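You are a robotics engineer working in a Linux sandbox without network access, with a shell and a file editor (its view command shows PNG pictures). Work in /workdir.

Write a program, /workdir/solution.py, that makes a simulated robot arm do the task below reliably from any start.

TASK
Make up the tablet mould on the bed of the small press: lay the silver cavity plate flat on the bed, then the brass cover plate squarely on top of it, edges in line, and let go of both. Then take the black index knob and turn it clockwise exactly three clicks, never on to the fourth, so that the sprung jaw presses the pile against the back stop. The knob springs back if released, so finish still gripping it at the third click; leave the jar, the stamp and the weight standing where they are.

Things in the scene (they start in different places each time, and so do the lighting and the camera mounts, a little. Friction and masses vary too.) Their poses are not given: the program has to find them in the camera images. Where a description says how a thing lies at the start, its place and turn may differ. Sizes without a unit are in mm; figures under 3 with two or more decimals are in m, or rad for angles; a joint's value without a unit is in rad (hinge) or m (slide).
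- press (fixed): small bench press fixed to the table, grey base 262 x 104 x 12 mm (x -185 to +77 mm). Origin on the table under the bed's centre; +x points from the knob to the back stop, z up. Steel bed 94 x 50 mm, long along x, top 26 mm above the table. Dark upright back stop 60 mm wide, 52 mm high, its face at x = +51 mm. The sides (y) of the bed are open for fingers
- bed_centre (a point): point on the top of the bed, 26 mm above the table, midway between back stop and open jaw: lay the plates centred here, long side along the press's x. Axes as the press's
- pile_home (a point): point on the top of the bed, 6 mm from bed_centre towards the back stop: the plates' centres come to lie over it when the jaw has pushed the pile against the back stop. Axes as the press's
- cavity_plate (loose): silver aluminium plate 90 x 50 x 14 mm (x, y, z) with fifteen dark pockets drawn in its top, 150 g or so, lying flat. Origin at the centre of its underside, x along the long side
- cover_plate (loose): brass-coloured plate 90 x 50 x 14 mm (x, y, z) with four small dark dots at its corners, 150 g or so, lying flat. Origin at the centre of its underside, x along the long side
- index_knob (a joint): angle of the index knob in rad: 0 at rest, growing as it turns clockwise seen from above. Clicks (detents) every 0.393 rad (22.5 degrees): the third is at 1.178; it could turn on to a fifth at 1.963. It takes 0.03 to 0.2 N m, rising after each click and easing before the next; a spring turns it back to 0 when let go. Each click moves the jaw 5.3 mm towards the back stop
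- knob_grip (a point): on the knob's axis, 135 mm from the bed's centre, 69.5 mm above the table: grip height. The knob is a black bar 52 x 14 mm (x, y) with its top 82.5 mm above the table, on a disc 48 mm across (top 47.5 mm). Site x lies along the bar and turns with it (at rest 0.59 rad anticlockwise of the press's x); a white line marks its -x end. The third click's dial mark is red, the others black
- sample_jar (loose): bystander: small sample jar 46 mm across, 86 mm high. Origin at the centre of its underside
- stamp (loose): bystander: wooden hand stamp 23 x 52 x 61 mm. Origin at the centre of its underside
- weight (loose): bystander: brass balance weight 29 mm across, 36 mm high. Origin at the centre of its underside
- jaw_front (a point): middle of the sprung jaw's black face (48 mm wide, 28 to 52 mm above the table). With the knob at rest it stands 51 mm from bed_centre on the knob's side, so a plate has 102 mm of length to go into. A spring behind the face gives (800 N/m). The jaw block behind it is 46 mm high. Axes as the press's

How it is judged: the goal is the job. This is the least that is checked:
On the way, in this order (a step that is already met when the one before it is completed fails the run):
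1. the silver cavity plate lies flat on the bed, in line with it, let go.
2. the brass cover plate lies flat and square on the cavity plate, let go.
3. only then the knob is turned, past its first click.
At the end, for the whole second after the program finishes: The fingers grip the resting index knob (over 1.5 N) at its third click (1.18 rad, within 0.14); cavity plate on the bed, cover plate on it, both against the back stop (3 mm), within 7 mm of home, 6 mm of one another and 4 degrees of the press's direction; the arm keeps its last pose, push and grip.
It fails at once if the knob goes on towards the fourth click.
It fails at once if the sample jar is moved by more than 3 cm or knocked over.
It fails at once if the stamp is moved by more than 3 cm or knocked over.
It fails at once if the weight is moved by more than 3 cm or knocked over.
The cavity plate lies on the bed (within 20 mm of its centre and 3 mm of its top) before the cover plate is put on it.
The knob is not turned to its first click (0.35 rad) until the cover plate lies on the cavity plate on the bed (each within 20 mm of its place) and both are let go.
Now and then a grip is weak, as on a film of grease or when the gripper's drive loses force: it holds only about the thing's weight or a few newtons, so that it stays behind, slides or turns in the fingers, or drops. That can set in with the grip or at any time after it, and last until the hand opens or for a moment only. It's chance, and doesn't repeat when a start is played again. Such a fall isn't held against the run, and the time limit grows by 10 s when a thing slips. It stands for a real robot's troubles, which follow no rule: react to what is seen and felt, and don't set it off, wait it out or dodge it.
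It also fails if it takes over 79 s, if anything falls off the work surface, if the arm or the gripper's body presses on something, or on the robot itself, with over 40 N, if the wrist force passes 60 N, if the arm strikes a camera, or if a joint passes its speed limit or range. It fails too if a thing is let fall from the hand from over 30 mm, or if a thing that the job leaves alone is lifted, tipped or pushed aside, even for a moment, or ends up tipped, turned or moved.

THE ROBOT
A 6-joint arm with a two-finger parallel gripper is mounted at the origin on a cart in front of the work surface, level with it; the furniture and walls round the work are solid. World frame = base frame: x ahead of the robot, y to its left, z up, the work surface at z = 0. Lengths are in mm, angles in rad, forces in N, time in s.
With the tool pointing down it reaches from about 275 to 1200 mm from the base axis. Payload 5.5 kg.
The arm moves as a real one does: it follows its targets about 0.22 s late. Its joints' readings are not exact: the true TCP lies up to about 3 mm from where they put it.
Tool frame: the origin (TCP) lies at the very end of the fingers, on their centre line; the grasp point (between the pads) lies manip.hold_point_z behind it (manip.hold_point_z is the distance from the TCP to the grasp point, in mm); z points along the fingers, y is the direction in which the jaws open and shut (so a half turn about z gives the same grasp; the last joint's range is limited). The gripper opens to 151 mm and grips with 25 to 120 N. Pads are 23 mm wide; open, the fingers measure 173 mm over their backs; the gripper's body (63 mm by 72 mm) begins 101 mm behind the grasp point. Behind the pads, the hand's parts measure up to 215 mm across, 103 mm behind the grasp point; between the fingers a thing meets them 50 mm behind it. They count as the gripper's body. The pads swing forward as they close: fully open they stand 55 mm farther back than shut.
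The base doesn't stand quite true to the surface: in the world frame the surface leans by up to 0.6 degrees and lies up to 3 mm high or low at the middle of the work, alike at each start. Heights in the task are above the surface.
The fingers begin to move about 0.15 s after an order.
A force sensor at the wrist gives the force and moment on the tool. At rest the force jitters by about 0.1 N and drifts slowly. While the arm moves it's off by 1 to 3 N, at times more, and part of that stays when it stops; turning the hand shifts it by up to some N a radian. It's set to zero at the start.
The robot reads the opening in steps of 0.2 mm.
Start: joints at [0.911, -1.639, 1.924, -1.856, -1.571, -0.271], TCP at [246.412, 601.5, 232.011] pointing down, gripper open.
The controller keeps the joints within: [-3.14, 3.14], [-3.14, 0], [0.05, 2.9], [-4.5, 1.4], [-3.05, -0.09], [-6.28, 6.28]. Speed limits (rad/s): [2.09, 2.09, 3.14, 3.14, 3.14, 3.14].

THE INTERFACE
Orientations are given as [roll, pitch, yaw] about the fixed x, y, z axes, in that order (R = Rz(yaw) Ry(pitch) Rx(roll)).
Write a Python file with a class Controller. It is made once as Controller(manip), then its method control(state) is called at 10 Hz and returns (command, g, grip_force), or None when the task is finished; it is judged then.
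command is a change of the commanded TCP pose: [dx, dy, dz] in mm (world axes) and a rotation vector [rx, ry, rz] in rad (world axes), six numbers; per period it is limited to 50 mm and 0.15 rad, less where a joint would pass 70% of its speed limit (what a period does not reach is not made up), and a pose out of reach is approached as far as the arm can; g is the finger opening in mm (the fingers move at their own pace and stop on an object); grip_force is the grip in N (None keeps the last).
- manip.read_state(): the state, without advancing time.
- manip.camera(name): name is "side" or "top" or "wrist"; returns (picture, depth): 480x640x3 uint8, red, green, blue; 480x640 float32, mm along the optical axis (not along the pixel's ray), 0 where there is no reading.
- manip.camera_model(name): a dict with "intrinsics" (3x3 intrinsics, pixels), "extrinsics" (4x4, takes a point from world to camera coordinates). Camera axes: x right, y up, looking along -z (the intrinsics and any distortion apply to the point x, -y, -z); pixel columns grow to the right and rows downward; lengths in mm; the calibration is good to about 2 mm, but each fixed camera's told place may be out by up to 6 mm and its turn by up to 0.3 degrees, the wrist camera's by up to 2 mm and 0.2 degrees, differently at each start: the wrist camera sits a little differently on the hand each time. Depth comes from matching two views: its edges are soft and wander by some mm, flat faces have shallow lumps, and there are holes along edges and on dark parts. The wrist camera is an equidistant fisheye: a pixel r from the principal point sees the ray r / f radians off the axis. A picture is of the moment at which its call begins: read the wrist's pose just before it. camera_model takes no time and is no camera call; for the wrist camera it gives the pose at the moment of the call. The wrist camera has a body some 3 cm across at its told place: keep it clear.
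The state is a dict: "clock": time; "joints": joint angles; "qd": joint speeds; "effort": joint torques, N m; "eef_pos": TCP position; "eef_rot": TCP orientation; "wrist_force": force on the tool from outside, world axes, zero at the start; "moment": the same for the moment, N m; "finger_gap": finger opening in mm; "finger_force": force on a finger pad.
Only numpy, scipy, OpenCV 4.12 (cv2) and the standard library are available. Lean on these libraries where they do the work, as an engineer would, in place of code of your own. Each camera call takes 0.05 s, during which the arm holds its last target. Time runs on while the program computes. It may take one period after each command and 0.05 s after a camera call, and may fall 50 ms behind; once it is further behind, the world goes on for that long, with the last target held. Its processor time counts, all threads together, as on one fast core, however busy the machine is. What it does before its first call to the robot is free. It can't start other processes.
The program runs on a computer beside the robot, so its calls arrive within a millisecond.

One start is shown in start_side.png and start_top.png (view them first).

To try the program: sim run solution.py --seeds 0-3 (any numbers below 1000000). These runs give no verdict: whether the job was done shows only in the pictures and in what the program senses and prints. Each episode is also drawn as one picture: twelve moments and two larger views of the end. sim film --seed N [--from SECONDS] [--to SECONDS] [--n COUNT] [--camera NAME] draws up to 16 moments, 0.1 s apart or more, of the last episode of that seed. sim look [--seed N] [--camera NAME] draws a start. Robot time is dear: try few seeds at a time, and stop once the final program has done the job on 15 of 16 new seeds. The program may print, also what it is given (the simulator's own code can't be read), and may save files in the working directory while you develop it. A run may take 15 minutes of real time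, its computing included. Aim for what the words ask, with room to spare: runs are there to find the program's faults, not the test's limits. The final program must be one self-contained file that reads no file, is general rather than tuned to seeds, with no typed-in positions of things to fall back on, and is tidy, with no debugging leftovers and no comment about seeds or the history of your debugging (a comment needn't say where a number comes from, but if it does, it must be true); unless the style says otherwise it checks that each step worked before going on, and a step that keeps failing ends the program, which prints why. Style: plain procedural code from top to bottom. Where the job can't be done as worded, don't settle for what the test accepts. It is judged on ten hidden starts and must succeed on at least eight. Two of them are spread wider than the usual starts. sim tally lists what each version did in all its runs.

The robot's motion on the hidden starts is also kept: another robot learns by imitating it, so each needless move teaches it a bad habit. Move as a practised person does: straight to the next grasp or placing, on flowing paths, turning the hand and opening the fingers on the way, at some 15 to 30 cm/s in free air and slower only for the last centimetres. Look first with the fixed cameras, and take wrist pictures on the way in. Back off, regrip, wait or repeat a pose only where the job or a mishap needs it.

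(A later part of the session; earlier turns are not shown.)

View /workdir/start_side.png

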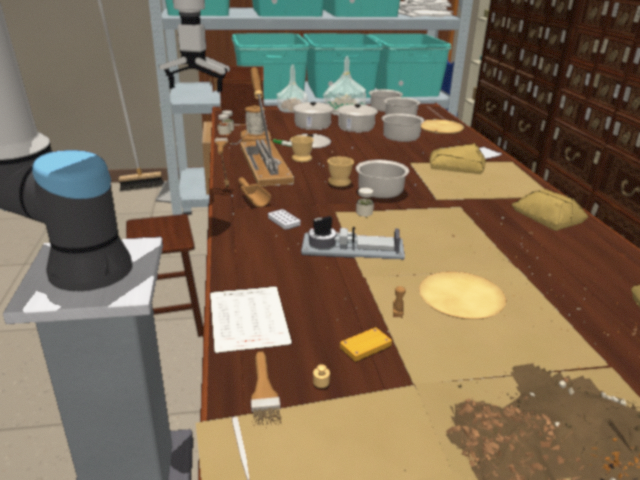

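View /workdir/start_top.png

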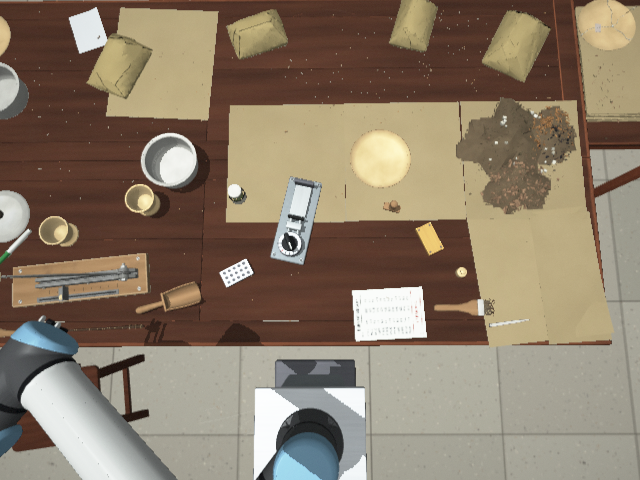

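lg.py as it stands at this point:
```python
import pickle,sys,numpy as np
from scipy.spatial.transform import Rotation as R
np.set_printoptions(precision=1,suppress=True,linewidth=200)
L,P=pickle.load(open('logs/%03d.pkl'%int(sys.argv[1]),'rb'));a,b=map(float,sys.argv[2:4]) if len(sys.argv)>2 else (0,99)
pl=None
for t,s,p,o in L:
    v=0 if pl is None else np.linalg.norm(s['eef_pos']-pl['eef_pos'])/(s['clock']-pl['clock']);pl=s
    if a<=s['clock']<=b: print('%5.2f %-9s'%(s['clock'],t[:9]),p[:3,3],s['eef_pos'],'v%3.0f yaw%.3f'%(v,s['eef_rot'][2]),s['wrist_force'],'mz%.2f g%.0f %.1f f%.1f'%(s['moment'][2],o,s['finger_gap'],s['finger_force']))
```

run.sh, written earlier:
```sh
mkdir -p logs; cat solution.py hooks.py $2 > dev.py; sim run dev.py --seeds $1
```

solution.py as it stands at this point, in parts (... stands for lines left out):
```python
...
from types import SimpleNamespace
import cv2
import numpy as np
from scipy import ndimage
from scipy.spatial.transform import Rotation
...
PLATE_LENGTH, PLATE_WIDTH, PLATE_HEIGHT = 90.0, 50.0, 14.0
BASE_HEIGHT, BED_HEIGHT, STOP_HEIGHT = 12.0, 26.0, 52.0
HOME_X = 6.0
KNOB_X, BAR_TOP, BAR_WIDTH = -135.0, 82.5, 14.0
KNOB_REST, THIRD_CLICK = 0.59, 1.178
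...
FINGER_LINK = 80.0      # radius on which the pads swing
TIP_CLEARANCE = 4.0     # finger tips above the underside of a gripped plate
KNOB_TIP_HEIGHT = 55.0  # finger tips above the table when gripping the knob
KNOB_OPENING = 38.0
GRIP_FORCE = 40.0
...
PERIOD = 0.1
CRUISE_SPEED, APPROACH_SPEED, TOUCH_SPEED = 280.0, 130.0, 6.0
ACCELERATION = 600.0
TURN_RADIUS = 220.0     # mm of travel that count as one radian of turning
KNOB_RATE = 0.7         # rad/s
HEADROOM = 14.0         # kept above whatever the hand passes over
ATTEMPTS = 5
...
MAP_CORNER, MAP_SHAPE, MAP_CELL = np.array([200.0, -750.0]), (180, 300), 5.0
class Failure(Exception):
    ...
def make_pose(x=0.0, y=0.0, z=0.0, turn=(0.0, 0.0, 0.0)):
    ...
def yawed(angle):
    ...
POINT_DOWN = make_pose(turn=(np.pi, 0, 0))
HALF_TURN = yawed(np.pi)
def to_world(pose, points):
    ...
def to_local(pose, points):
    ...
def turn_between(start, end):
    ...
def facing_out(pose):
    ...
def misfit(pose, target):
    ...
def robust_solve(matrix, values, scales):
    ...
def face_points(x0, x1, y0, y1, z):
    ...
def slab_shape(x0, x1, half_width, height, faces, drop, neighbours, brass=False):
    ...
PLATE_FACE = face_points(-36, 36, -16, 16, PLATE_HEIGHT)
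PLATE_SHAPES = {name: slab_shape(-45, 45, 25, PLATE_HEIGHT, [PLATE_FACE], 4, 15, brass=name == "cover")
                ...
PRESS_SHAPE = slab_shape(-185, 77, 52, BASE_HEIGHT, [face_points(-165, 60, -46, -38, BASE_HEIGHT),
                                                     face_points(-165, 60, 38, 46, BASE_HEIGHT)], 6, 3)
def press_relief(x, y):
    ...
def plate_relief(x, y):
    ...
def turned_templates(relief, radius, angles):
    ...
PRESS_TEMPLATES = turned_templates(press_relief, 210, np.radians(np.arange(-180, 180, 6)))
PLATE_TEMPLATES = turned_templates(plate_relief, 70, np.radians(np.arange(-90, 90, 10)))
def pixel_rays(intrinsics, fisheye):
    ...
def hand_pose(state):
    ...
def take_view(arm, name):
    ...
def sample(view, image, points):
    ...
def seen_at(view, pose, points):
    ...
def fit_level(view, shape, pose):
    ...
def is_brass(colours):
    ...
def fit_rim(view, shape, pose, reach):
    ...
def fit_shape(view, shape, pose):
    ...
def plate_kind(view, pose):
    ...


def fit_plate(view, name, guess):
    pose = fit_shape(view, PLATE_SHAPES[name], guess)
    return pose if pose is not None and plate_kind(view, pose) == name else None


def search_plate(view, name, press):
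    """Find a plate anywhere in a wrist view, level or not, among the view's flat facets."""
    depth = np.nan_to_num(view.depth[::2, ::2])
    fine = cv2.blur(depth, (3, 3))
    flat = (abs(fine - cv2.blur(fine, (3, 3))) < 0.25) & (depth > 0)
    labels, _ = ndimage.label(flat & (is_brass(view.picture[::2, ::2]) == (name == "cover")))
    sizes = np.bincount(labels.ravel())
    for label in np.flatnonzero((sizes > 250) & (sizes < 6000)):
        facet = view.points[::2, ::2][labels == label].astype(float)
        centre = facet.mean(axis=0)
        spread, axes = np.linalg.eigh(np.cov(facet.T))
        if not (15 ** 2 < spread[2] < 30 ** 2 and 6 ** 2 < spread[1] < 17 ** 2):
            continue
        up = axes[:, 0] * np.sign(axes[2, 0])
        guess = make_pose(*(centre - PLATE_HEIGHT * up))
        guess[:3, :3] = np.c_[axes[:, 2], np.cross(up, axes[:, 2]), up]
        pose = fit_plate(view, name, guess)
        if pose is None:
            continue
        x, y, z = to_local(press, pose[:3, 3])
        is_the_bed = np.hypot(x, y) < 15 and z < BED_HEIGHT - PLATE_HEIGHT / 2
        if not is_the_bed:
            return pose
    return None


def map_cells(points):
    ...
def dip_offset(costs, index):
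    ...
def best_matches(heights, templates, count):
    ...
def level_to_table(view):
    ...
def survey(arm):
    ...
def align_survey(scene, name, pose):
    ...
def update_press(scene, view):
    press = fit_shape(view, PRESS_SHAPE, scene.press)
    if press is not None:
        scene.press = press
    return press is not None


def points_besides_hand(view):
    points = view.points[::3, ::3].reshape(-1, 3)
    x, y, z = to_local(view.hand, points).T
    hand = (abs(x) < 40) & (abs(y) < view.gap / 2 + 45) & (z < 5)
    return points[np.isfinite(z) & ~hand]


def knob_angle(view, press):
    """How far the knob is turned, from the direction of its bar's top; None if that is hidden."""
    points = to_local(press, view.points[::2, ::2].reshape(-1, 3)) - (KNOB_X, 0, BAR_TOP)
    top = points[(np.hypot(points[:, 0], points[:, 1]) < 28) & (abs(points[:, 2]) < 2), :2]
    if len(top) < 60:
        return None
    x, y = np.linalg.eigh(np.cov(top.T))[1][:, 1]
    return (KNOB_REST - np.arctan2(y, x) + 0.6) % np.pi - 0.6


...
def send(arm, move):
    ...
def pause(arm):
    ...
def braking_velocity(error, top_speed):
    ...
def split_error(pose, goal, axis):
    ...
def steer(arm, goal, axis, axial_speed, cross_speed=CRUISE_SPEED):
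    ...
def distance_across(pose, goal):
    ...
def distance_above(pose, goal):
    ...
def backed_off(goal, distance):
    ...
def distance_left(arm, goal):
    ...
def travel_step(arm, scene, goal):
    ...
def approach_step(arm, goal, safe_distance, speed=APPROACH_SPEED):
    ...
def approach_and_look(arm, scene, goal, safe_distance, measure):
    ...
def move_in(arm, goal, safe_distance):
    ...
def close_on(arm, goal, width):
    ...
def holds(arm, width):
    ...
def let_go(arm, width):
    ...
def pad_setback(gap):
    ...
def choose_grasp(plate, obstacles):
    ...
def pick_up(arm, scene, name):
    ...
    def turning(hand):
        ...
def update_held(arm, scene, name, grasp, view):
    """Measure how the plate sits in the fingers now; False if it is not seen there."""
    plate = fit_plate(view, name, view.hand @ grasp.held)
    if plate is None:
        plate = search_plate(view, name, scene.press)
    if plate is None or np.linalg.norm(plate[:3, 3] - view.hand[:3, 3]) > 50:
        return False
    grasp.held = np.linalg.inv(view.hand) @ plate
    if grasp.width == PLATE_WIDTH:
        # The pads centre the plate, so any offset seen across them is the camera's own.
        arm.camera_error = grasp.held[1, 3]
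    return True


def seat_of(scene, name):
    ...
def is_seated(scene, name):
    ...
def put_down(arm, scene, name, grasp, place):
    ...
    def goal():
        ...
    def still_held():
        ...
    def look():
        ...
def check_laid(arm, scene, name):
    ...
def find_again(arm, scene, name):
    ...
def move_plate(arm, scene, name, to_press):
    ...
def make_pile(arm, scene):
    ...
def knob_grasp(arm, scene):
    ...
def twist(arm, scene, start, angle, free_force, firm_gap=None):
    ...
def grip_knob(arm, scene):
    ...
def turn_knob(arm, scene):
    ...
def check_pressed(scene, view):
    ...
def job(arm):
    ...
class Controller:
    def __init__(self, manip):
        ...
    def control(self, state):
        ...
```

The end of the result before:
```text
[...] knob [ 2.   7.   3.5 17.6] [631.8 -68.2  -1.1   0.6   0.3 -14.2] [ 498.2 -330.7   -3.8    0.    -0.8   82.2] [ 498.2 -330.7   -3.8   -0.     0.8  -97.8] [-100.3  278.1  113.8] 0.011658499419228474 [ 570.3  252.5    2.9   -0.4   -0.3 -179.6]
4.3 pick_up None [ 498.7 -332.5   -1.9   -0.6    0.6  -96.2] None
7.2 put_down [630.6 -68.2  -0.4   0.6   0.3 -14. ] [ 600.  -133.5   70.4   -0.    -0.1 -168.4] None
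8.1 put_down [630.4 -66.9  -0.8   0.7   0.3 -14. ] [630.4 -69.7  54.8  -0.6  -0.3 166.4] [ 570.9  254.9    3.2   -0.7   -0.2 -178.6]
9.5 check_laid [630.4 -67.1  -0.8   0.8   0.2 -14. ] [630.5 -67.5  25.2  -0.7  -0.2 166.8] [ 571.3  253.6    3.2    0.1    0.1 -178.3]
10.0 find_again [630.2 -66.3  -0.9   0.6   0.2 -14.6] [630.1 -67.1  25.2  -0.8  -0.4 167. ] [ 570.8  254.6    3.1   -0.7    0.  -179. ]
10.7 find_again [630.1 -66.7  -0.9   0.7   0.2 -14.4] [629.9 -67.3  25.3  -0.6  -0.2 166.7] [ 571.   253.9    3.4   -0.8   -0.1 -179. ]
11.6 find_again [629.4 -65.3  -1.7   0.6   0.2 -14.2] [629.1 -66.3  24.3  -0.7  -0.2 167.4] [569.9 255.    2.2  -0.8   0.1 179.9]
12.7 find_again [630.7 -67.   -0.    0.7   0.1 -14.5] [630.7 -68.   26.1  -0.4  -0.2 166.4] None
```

```bash
cd /workdir; python3 - <<'E'
s=open('solution.py').read()
s=s.replace('''        up = axes[:, 0] * np.sign(axes[2, 0])
''','''        if on_hand(view, centre):
            continue
        up = axes[:, 0] * np.sign(axes[2, 0])
''')
a=s.index("def points_besides_hand");b=s.index("def knob_angle")
s=s[:a]+'''def points_besides_hand(view):
    points = view.points[::3, ::3].reshape(-1, 3)
    return points[np.isfinite(points[:, 2]) & ~on_hand(view, points, tips=5)]


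'''+s[b:]
s=s.replace('''def search_plate(''','''def on_hand(view, points, tips=-35):
    """Whether points lie in the space that the hand fills, behind `tips` on the tool's z."""
    x, y, z = to_local(view.hand, points).T
    return (abs(x) < 40) & (abs(y) < view.gap / 2 + 45) & (z < tips)


def search_plate(''')
s=s.replace('''    grasp.held = np.linalg.inv(view.hand) @ plate
    if grasp.width == PLATE_WIDTH:
        # The pads centre the plate, so any offset seen across them is the camera's own.
        arm.camera_error = grasp.held[1, 3]
''','''    # The pads square and centre the plate, so an offset seen across them is the camera's own.
    held = np.linalg.inv(view.hand) @ plate
    across = held[:3, 1 if grasp.width == PLATE_WIDTH else 0]
    held[:3, :3] = make_pose(turn=np.cross(across, (0, np.sign(across[1]), 0)))[:3, :3] @ held[:3, :3]
    grasp.held, arm.camera_error = held, held[1, 3]
''')
open('solution.py','w').write(s)
E
bash run.sh 0; python3 lg.py 1 9 40
```

```text
seed 0: ran (21.47 s, 0.42 s of it while the program computed)
  peaks (forces smoothed over 0.04 s; joint_speed as a share of its limit): {'wrist_N': 15.52, 'joint_speed': 0.41}
  printed:
    /workdir/logs/001.pkl
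    0.0 5.4 pick_up ok ('cavity', array([ 498.7, -332.5,   -1.9,    0.6,   -0.5,   83.8]), 48.192)
    5.4 9.3 put_down True (array([ -0.3,  -0.2,   0.8, 180. ,  -0.1,   0. ]), array([630.4, -66.9,  -0.8,   0.7,   0.2, -14. ]))
    9.3 9.5 check_laid True [ 0.1  0.  -0.  -0.  -0.1  0.2]
    9.5 12.1 pick_up ok ('cover', array([568.3, 254.4,   0.5,   0.5,   0.3,   0.2]), 48.0)
    12.1 15.4 put_down True (array([   0.1,   -0.3,    1.2, -180. ,    0.1,   -0. ]), array([630.3, -65.7,  -1. ,   0.8,   0.2, -14.4]))
    15.4 15.6 check_laid True [ 0.1 -0.1  0.  -0.1 -0.2  0.5]
    15.6 17.4 grip_knob None [630.5 -67.4  -1.1   0.6   0.2 -14.2]
    17.8 20.1 twist True (12.288, 40.05716621875763, array([ 3.7,  3.4, -0.4]))
    knob angle 1.1736674625697794 [634.2 -68.7  -0.5   0.7   0.  -14.7]
    done: knob held at the third click, pile off home by -0.1, -0.8 mm
seed 0 drawn, picture: /workdir/pics/film_16_0.png
1 run
 9.02 put_down  [630.6 -67.4  24.7] [630.5 -67.4  26.6] v  6 yaw-0.244 [ 0.4 -0.7 -1.3] mz-0.01 g40 48.0 f41.6
 9.12 put_down  [630.6 -67.4  26.1] [630.6 -67.4  26.1] v  5 yaw-0.244 [-1.2 -0.4  5.8] mz0.04 g68 48.0 f42.3
 9.22 put_down  [630.6 -67.4  26.1] [631.1 -67.6  26. ] v  5 yaw-0.244 [-2.1 -0.1 10.9] mz0.05 g68 48.0 f42.8
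 9.32 check_lai [630.6 -67.6  35.1] [630.8 -67.5  25.8] v  3 yaw-0.244 [ 0.4 -0.6 -0.1] mz-0.02 g68 54.5 f0.0
 9.42 check_lai [630.6 -67.7  48.1] [630.5 -67.4  26.1] v  4 yaw-0.244 [ 0.5 -0.7 -0.5] mz-0.02 g68 67.8 f0.0
 9.52 pick_up   [629.1 -59.2  60.7] [630.4 -67.4  29.5] v 34 yaw-0.244 [ 0.2 -0.5 -1.1] mz0.00 g72 68.0 f0.0
 9.67 pick_up   [626.2 -42.3  70.6] [630.7 -67.3  40.7] v 74 yaw-0.243 [ 0.8 -1.7  0.2] mz-0.02 g72 68.0 f0.0
 9.77 pick_up   [622.1 -19.   74.3] [630.1 -64.   49.4] v 93 yaw-0.241 [ 0.5 -1.5 -0.1] mz-0.02 g72 71.8 f0.0
 9.87 pick_up   [617.4   8.1  74.3] [628.7 -54.9  59. ] v133 yaw-0.233 [ 0.4 -2.1  0.2] mz-0.01 g72 72.0 f0.0
 9.97 pick_up   [612.6  35.3  74.3] [626.3 -39.3  66.6] v175 yaw-0.221 [-0.6 -1.2 -0.2] mz-0.00 g72 72.0 f0.0
10.07 pick_up   [607.9  62.5  74.3] [622.8 -18.2  71. ] v219 yaw-0.203 [ 0.7 -0.5 -0.4] mz-0.01 g72 72.0 f0.0
10.17 pick_up   [603.1  89.6  74.3] [618.7   6.3  72.9] v249 yaw-0.184 [ 0.   0.3 -0.1] mz-0.00 g72 72.0 f0.0
10.27 pick_up   [598.4 116.8  74.3] [614.3  32.3  73.8] v264 yaw-0.162 [-0.5 -1.  -0.4] mz-0.01 g72 72.0 f0.0
10.37 pick_up   [593.7 144.   74.3] [609.6  59.   74.1] v271 yaw-0.141 [ 0.8 -1.6 -0.8] mz-0.01 g72 72.0 f0.0
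10.47 pick_up   [588.9 171.1  74.3] [604.9  85.9  74.2] v273 yaw-0.119 [ 1.2 -0.1 -0.1] mz-0.02 g72 72.0 f0.0
10.57 pick_up   [584.4 197.3  74.3] [600.3 112.9  74.3] v274 yaw-0.097 [ 0.5 -1.2  0.2] mz-0.01 g72 72.0 f0.0
10.67 pick_up   [580.7 218.4  74.3] [595.5 140.   74.3] v275 yaw-0.075 [ 1.3 -1.3  1.2] mz-0.01 g72 72.0 f0.0
10.77 pick_up   [577.9 234.3  70.8] [590.9 166.5  74.3] v270 yaw-0.053 [-0.4 -0.8  0.5] mz-0.02 g72 72.0 f0.0
10.87 pick_up   [575.9 245.9  59.5] [586.5 190.9  74.2] v248 yaw-0.033 [-0.5 -0.7  0.1] mz0.00 g72 72.0 f0.0
10.97 pick_up   [575.  251.   46.5] [582.8 211.7  72.8] v211 yaw-0.016 [0.7 0.5 0.6] mz-0.02 g72 72.0 f0.0
11.07 pick_up   [569.4 253.6  33.5] [579.8 228.2  67.5] v176 yaw-0.003 [0.8 0.5 0.3] mz0.00 g72 72.0 f0.0
11.22 pick_up   [568.4 254.2  20.5] [576.5 243.5  54.7] v135 yaw0.009 [-0.   0.8 -0.6] mz-0.00 g72 72.0 f0.0
11.32 pick_up   [568.4 254.3   8.5] [573.9 248.7  45.2] v111 yaw0.009 [-0.  -0.6  0.5] mz-0.01 g72 72.0 f0.0
11.42 pick_up   [568.3 254.4   1.7] [571.4 251.7  34. ] v118 yaw0.007 [ 0.3 -1.1 -0.7] mz-0.01 g72 72.0 f0.0
11.52 pick_up   [568.3 254.4   0.5] [569.8 253.1  22.3] v119 yaw0.005 [ 0.3 -0.6 -0.8] mz-0.00 g72 72.0 f0.0
11.62 pick_up   [568.3 254.4   0.5] [568.9 253.8  12.4] v 99 yaw0.004 [ 0.  -0.8 -0.5] mz0.00 g72 72.0 f0.0
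11.72 pick_up   [568.3 254.4   0.5] [568.4 254.1   6.1] v 64 yaw0.003 [ 0.5 -0.8 -0.4] mz-0.01 g40 72.0 f0.0
11.82 pick_up   [568.3 254.4   0.5] [568.3 254.2   2.9] v 32 yaw0.003 [ 0.3 -0.6 -0.3] mz-0.00 g40 72.0 f0.0
11.92 pick_up   [568.3 254.4   0.5] [568.3 254.3   1.5] v 14 yaw0.003 [ 0.9 -0.5 -0.1] mz-0.02 g40 65.7 f0.0
12.02 pick_up   [568.3 254.4   0.5] [568.3 254.3   0.9] v  6 yaw0.003 [ 0.6 -6.   3. ] mz-0.02 g40 49.7 f3.3
12.12 put_down  [568.3 254.4   9.5] [568.9 254.5   1.2] v  7 yaw0.003 [-4.1 -1.  14.5] mz0.00 g40 48.0 f42.8
12.22 put_down  [568.3 254.4  27.5] [568.8 254.5   1.4] v  2 yaw0.003 [ 1.1 -0.4 -1.6] mz-0.01 g40 48.0 f41.6
12.32 put_down  [570.  245.6  45.6] [567.9 254.3   4.1] v 29 yaw0.003 [ 0.5 -0.2 -3.6] mz-0.00 g40 48.0 f41.7
12.42 put_down  [573.3 228.5  61.5] [568.  253.9  13.4] v 93 yaw0.003 [-0.5  1.2 -2.9] mz0.00 g40 48.0 f41.7
12.52 put_down  [577.9 204.9  71.4] [569.  250.6  27.4] v144 yaw0.000 [-0.1  1.9 -2.5] mz-0.01 g40 48.0 f41.7
12.62 put_down  [583.  178.2  72.8] [571.2 241.3  42.8] v181 yaw-0.007 [-0.3  1.5 -0.9] mz-0.01 g40 48.0 f41.7
12.72 put_down  [588.3 151.1  72.8] [574.6 225.6  56.3] v210 yaw-0.019 [-0.3  0.1 -1.1] mz-0.00 g40 48.0 f41.7
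12.82 put_down  [593.5 124.   72.8] [578.9 204.6  65.1] v232 yaw-0.035 [-0.2 -0.2 -1.3] mz0.00 g40 48.0 f41.7
12.92 put_down  [598.8  96.9  72.8] [583.7 180.3  69.4] v251 yaw-0.053 [ 0.4 -0.5 -1.9] mz-0.01 g40 48.0 f41.7
13.02 put_down  [604.   69.7  72.8] [588.6 154.5  71.3] v264 yaw-0.073 [ 0.9 -1.6 -2.2] mz-0.01 g40 48.0 f41.7
13.12 put_down  [609.3  42.6  72.8] [593.8 127.9  72.1] v270 yaw-0.093 [-0.3  0.3 -1.4] mz0.01 g40 48.0 f41.7
13.22 put_down  [614.5  15.5  72.8] [599.  101.1  72.4] v274 yaw-0.114 [ 0.2 -0.6 -1.2] mz0.00 g40 48.0 f41.7
13.32 put_down  [619.7 -11.3  72.8] [604.2  74.1  72.5] v275 yaw-0.135 [ 0.8 -0.9 -2. ] mz-0.01 g40 48.0 f41.7
13.42 put_down  [623.8 -32.9  72.8] [609.4  47.1  72.6] v275 yaw-0.155 [ 1.1  0.2 -1.7] mz-0.01 g40 48.0 f41.7
13.57 put_down  [627.  -49.4  72.8] [616.3  10.3  72.6] v250 yaw-0.183 [ 0.2 -0.5 -2.2] mz-0.01 g40 48.0 f41.7
13.67 put_down  [629.2 -60.7  72.8] [619.9  -9.6  72.6] v202 yaw-0.199 [ 0.6 -0.8 -1.9] mz-0.03 g40 48.0 f41.7
13.77 put_down  [630.5 -67.4  80.4] [623.4 -28.1  72.6] v188 yaw-0.213 [ 0.2 -1.4 -0.9] mz-0.02 g40 48.0 f41.7
13.87 put_down  [631.2 -71.1  79.6] [626.2 -43.6  72.9] v158 yaw-0.224 [ 0.1 -1.4 -2.5] mz-0.02 g40 48.0 f41.7
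14.02 put_down  [630.8 -69.2  71.8] [629.  -59.2  76.7] v109 yaw-0.236 [ 0.3 -1.2 -1.3] mz0.00 g40 48.0 f41.7
14.12 put_down  [630.5 -68.1  62.8] [630.2 -65.   78.2] v 61 yaw-0.241 [ 0.8 -1.3 -0.8] mz-0.01 g40 48.0 f41.7
14.22 put_down  [630.5 -68.   53.8] [630.7 -67.7  76. ] v 35 yaw-0.242 [ 0.7 -1.1 -1.2] mz-0.00 g40 48.0 f41.7
14.32 put_down  [630.5 -67.9  45.7] [630.7 -68.3  70.4] v 56 yaw-0.243 [ 0.3 -0.6 -1.2] mz0.00 g40 48.0 f41.7
14.42 put_down  [630.5 -67.8  43.1] [630.6 -68.2  62.9] v 75 yaw-0.243 [ 0.7 -0.7 -1.9] mz-0.00 g40 48.0 f41.7
14.52 put_down  [630.5 -67.8  42.5] [630.4 -68.   55.1] v 79 yaw-0.243 [ 0.6 -0.2 -2. ] mz-0.00 g40 48.0 f41.7
14.62 put_down  [630.5 -67.8  41.9] [630.3 -67.8  48.9] v 61 yaw-0.243 [ 0.4 -0.8 -2.4] mz-0.00 g40 48.0 f41.7
14.72 put_down  [630.5 -67.8  41.3] [630.2 -67.7  45.4] v 36 yaw-0.243 [ 0.4 -0.8 -2.1] mz-0.00 g40 48.0 f41.7
14.82 put_down  [630.5 -67.8  40.7] [630.2 -67.7  43.4] v 19 yaw-0.243 [ 0.4 -0.5 -1.8] mz-0.01 g40 48.0 f41.7
14.92 put_down  [630.5 -67.8  40.1] [630.3 -67.7  42.3] v 12 yaw-0.243 [ 0.6 -0.9 -2.1] mz-0.01 g40 48.0 f41.7
15.02 put_down  [630.5 -67.8  39.5] [630.3 -67.7  41.4] v  8 yaw-0.243 [ 0.3 -0.7 -2.1] mz-0.00 g40 48.0 f41.7
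15.12 put_down  [630.5 -67.8  38.9] [630.3 -67.7  40.7] v  7 yaw-0.243 [ 0.4 -0.6 -1.7] mz-0.01 g40 48.0 f41.7
15.22 put_down  [630.5 -67.8  40.3] [630.5 -67.8  40.3] v  5 yaw-0.243 [-1.2  0.   6.3] mz-0.03 g68 48.0 f42.5
15.32 put_down  [630.5 -67.8  40.3] [630.9 -68.   40.2] v  4 yaw-0.243 [-2.1  0.3 11.3] mz-0.03 g68 48.0 f42.9
15.42 check_lai [630.5 -68.   49.3] [630.7 -67.9  40. ] v  3 yaw-0.243 [ 0.1 -0.7  0.1] mz-0.01 g68 54.3 f0.0
15.52 check_lai [630.6 -68.1  62.3] [630.4 -67.8  40.3] v  4 yaw-0.243 [ 0.2 -0.8 -0.6] mz-0.02 g68 67.8 f0.0
15.62 grip_knob [624.6 -66.7  78.1] [630.3 -67.8  43.8] v 34 yaw-0.243 [ 1.3 -0.7 -0.6] mz0.00 g38 68.0 f0.0
15.77 grip_knob [612.4 -63.7  95.6] [630.4 -68.   55. ] v 75 yaw-0.242 [ 1.2 -0.8 -0.6] mz-0.01 g38 68.0 f0.0
15.87 grip_knob [594.1 -59.1 110.8] [628.  -67.5  65. ] v103 yaw-0.231 [ 1.9 -0.3 -1.4] mz-0.01 g38 61.6 f0.0
15.97 grip_knob [574.4 -54.1 120. ] [621.5 -66.   78.6] v151 yaw-0.201 [ 1.6 -0.4 -1. ] mz-0.01 g38 45.7 f0.0
16.07 grip_knob [554.7 -49.1 123.8] [610.  -63.3  93.5] v191 yaw-0.149 [ 2.1 -1.3  0.7] mz-0.01 g38 38.0 f0.0
16.17 grip_knob [536.3 -44.5 123.8] [594.3 -59.4 106.6] v208 yaw-0.079 [ 0.8 -1.2  0.8] mz-0.01 g38 38.0 f0.0
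16.27 grip_knob [521.6 -40.8 123.8] [576.5 -54.9 115.8] v206 yaw-0.000 [ 1.1 -1.2  0.6] mz0.01 g38 38.0 f0.0
16.37 grip_knob [510.7 -38.  123.8] [558.  -50.2 120.8] v197 yaw0.081 [ 0.4 -1.7  0.4] mz-0.01 g38 38.0 f0.0
16.47 grip_knob [502.1 -35.7 115.5] [540.8 -45.8 122.9] v178 yaw0.156 [-0.6 -0.2  0.6] mz-0.01 g38 38.0 f0.0
16.57 grip_knob [499.2 -34.8 102.9] [526.4 -42.1 123.4] v149 yaw0.220 [-0.4 -0.1  0.8] mz-0.01 g38 38.0 f0.0
16.67 grip_knob [499.9 -35.5  89.9] [515.  -39.1 120.5] v122 yaw0.272 [-0.4  0.2  1.5] mz0.01 g38 38.0 f0.0
16.82 grip_knob [499.8 -35.4  76.9] [504.5 -36.3 109.9] v101 yaw0.318 [-0.1  0.1  0.8] mz-0.01 g38 38.0 f0.0
16.92 grip_knob [499.8 -35.2  64. ] [501.9 -35.8 101.1] v 92 yaw0.331 [ 0.3 -0.2 -0. ] mz-0.00 g38 38.0 f0.0
17.02 grip_knob [499.8 -35.2  56.4] [500.9 -35.6  90.2] v109 yaw0.337 [ 0.1 -0.3  0.6] mz-0.01 g38 38.0 f0.0
17.12 grip_knob [499.8 -35.1  54.4] [500.4 -35.5  78.4] v119 yaw0.340 [0.4 0.2 0.6] mz0.01 g38 38.0 f0.0
17.22 grip_knob [499.8 -35.1  54.4] [500.1 -35.3  67.9] v104 yaw0.341 [ 0.4 -0.4 -1. ] mz0.01 g38 38.0 f0.0
17.32 grip_knob [499.8 -35.1  54.4] [499.8 -35.2  60.9] v 71 yaw0.341 [ 0.2 -0.2 -0.6] mz-0.01 g38 38.0 f0.0
17.42 grip_knob [499.8 -35.1  54.4] [499.7 -35.1  57.3] v 36 yaw0.342 [ 0.2 -0.3 -0.8] mz-0.02 g4 38.0 f0.0
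17.52 grip_knob [499.8 -35.1  54.4] [499.8 -35.1  55.6] v 16 yaw0.342 [ 0.4 -0.2 -0.4] mz-0.01 g4 38.0 f0.0
17.62 grip_knob [499.8 -35.1  54.4] [499.8 -35.1  54.9] v  7 yaw0.342 [ 0.3 -0.2 -0.4] mz-0.00 g4 31.7 f0.0
17.72 grip_knob [499.8 -35.1  54.4] [499.8 -35.1  54.6] v  3 yaw0.342 [-0.1  0.4  0.2] mz-0.00 g4 15.7 f0.6
17.82 twist     [499.8 -35.1  54.5] [500.1 -35.7  55. ] v  7 yaw0.342 [-4.3 -3.7  9.9] mz-0.04 g4 12.3 f40.5
17.92 twist     [499.8 -35.1  54.8] [500.2 -35.7  55. ] v  0 yaw0.340 [-4.5 -3.3 10.6] mz0.01 g4 12.3 f40.6
18.02 twist     [499.8 -35.1  54.9] [500.1 -35.7  55. ] v  0 yaw0.324 [-4.2 -3.4  9.2] mz0.06 g4 12.3 f40.5
18.12 twist     [499.8 -35.1  55. ] [500.1 -35.6  55. ] v  1 yaw0.285 [-2.4 -3.6  6.3] mz0.08 g4 12.3 f40.0
18.22 twist     [499.8 -35.1  55. ] [500.1 -35.6  55.1] v  1 yaw0.230 [-1.  -4.5  2.9] mz0.12 g4 12.3 f39.5
18.32 twist     [499.8 -35.1  55. ] [500.  -35.5  55.1] v  1 yaw0.166 [ 0.9 -3.8  0.4] mz0.06 g4 12.3 f39.5
18.42 twist     [499.8 -35.1  55. ] [500.  -35.4  55.1] v  1 yaw0.099 [ 1.3 -3.4 -0.7] mz0.04 g4 12.3 f39.6
18.52 twist     [499.8 -35.1  55. ] [500.  -35.4  55.2] v  1 yaw0.031 [ 1.9 -3.1 -1.7] mz0.02 g4 12.3 f39.6
18.62 twist     [499.8 -35.1  55. ] [500.  -35.3  55.2] v  1 yaw-0.039 [ 2.3 -1.9 -1.7] mz0.06 g4 12.3 f39.6
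18.72 twist     [499.8 -35.1  55. ] [500.  -35.3  55.1] v  1 yaw-0.109 [ 2.9 -1.9 -1.7] mz0.10 g4 12.3 f39.6
18.82 twist     [499.8 -35.1  55. ] [500.  -35.2  55.2] v  1 yaw-0.178 [ 2.9 -0.4 -1.7] mz0.12 g4 12.3 f39.6
18.92 twist     [499.8 -35.1  55. ] [500.1 -35.2  55.2] v  1 yaw-0.248 [ 3.7 -0.6 -1.7] mz0.10 g4 12.3 f39.7
19.02 twist     [499.8 -35.1  55. ] [500.1 -35.1  55.1] v  1 yaw-0.318 [ 3.7 -0.6 -2.2] mz0.05 g4 12.3 f39.7
19.12 twist     [499.8 -35.1  55. ] [500.1 -35.1  55.2] v  1 yaw-0.388 [ 3.6  0.2 -1.5] mz0.05 g4 12.3 f39.7
19.22 twist     [499.8 -35.1  55. ] [500.1 -35.   55.2] v  1 yaw-0.458 [ 4.1  1.  -1.6] mz0.10 g4 12.3 f39.6
19.32 twist     [499.8 -35.1  55. ] [500.2 -35.   55.2] v  1 yaw-0.528 [ 4.7  1.  -2.7] mz0.13 g4 12.3 f39.7
19.42 twist     [499.9 -35.1  55. ] [500.2 -34.9  55.2] v  1 yaw-0.598 [ 5.5  1.8 -3. ] mz0.13 g4 12.3 f39.7
19.52 twist     [499.9 -35.1  55. ] [500.2 -34.9  55.2] v  1 yaw-0.668 [ 6.   2.1 -2.7] mz0.10 g4 12.3 f39.7
19.62 twist     [500.  -35.1  55. ] [500.3 -34.8  55.2] v  1 yaw-0.730 [ 6.3  2.8 -3.3] mz0.07 g4 12.3 f39.7
19.72 twist     [500.1 -35.1  55. ] [500.3 -34.8  55.2] v  1 yaw-0.779 [ 5.8  2.8 -3. ] mz0.09 g4 12.3 f39.7
19.82 twist     [500.1 -35.1  55. ] [500.4 -34.8  55.2] v  0 yaw-0.809 [ 5.4  2.8 -2.4] mz0.11 g4 12.3 f39.8
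19.92 twist     [500.2 -35.1  55. ] [500.4 -34.8  55.2] v  0 yaw-0.824 [ 5.1  3.  -1.7] mz0.13 g4 12.3 f39.9
20.02 twist     [500.2 -35.1  55. ] [500.4 -34.8  55.2] v  0 yaw-0.831 [ 4.3  3.4 -1.2] mz0.12 g4 12.3 f40.0
20.12 twist     [500.2 -35.1  55. ] [500.4 -34.8  55.2] v  0 yaw-0.834 [ 3.7  3.4 -0.4] mz0.14 g4 12.3 f40.1
```

View /workdir/pics/film_16_0.png

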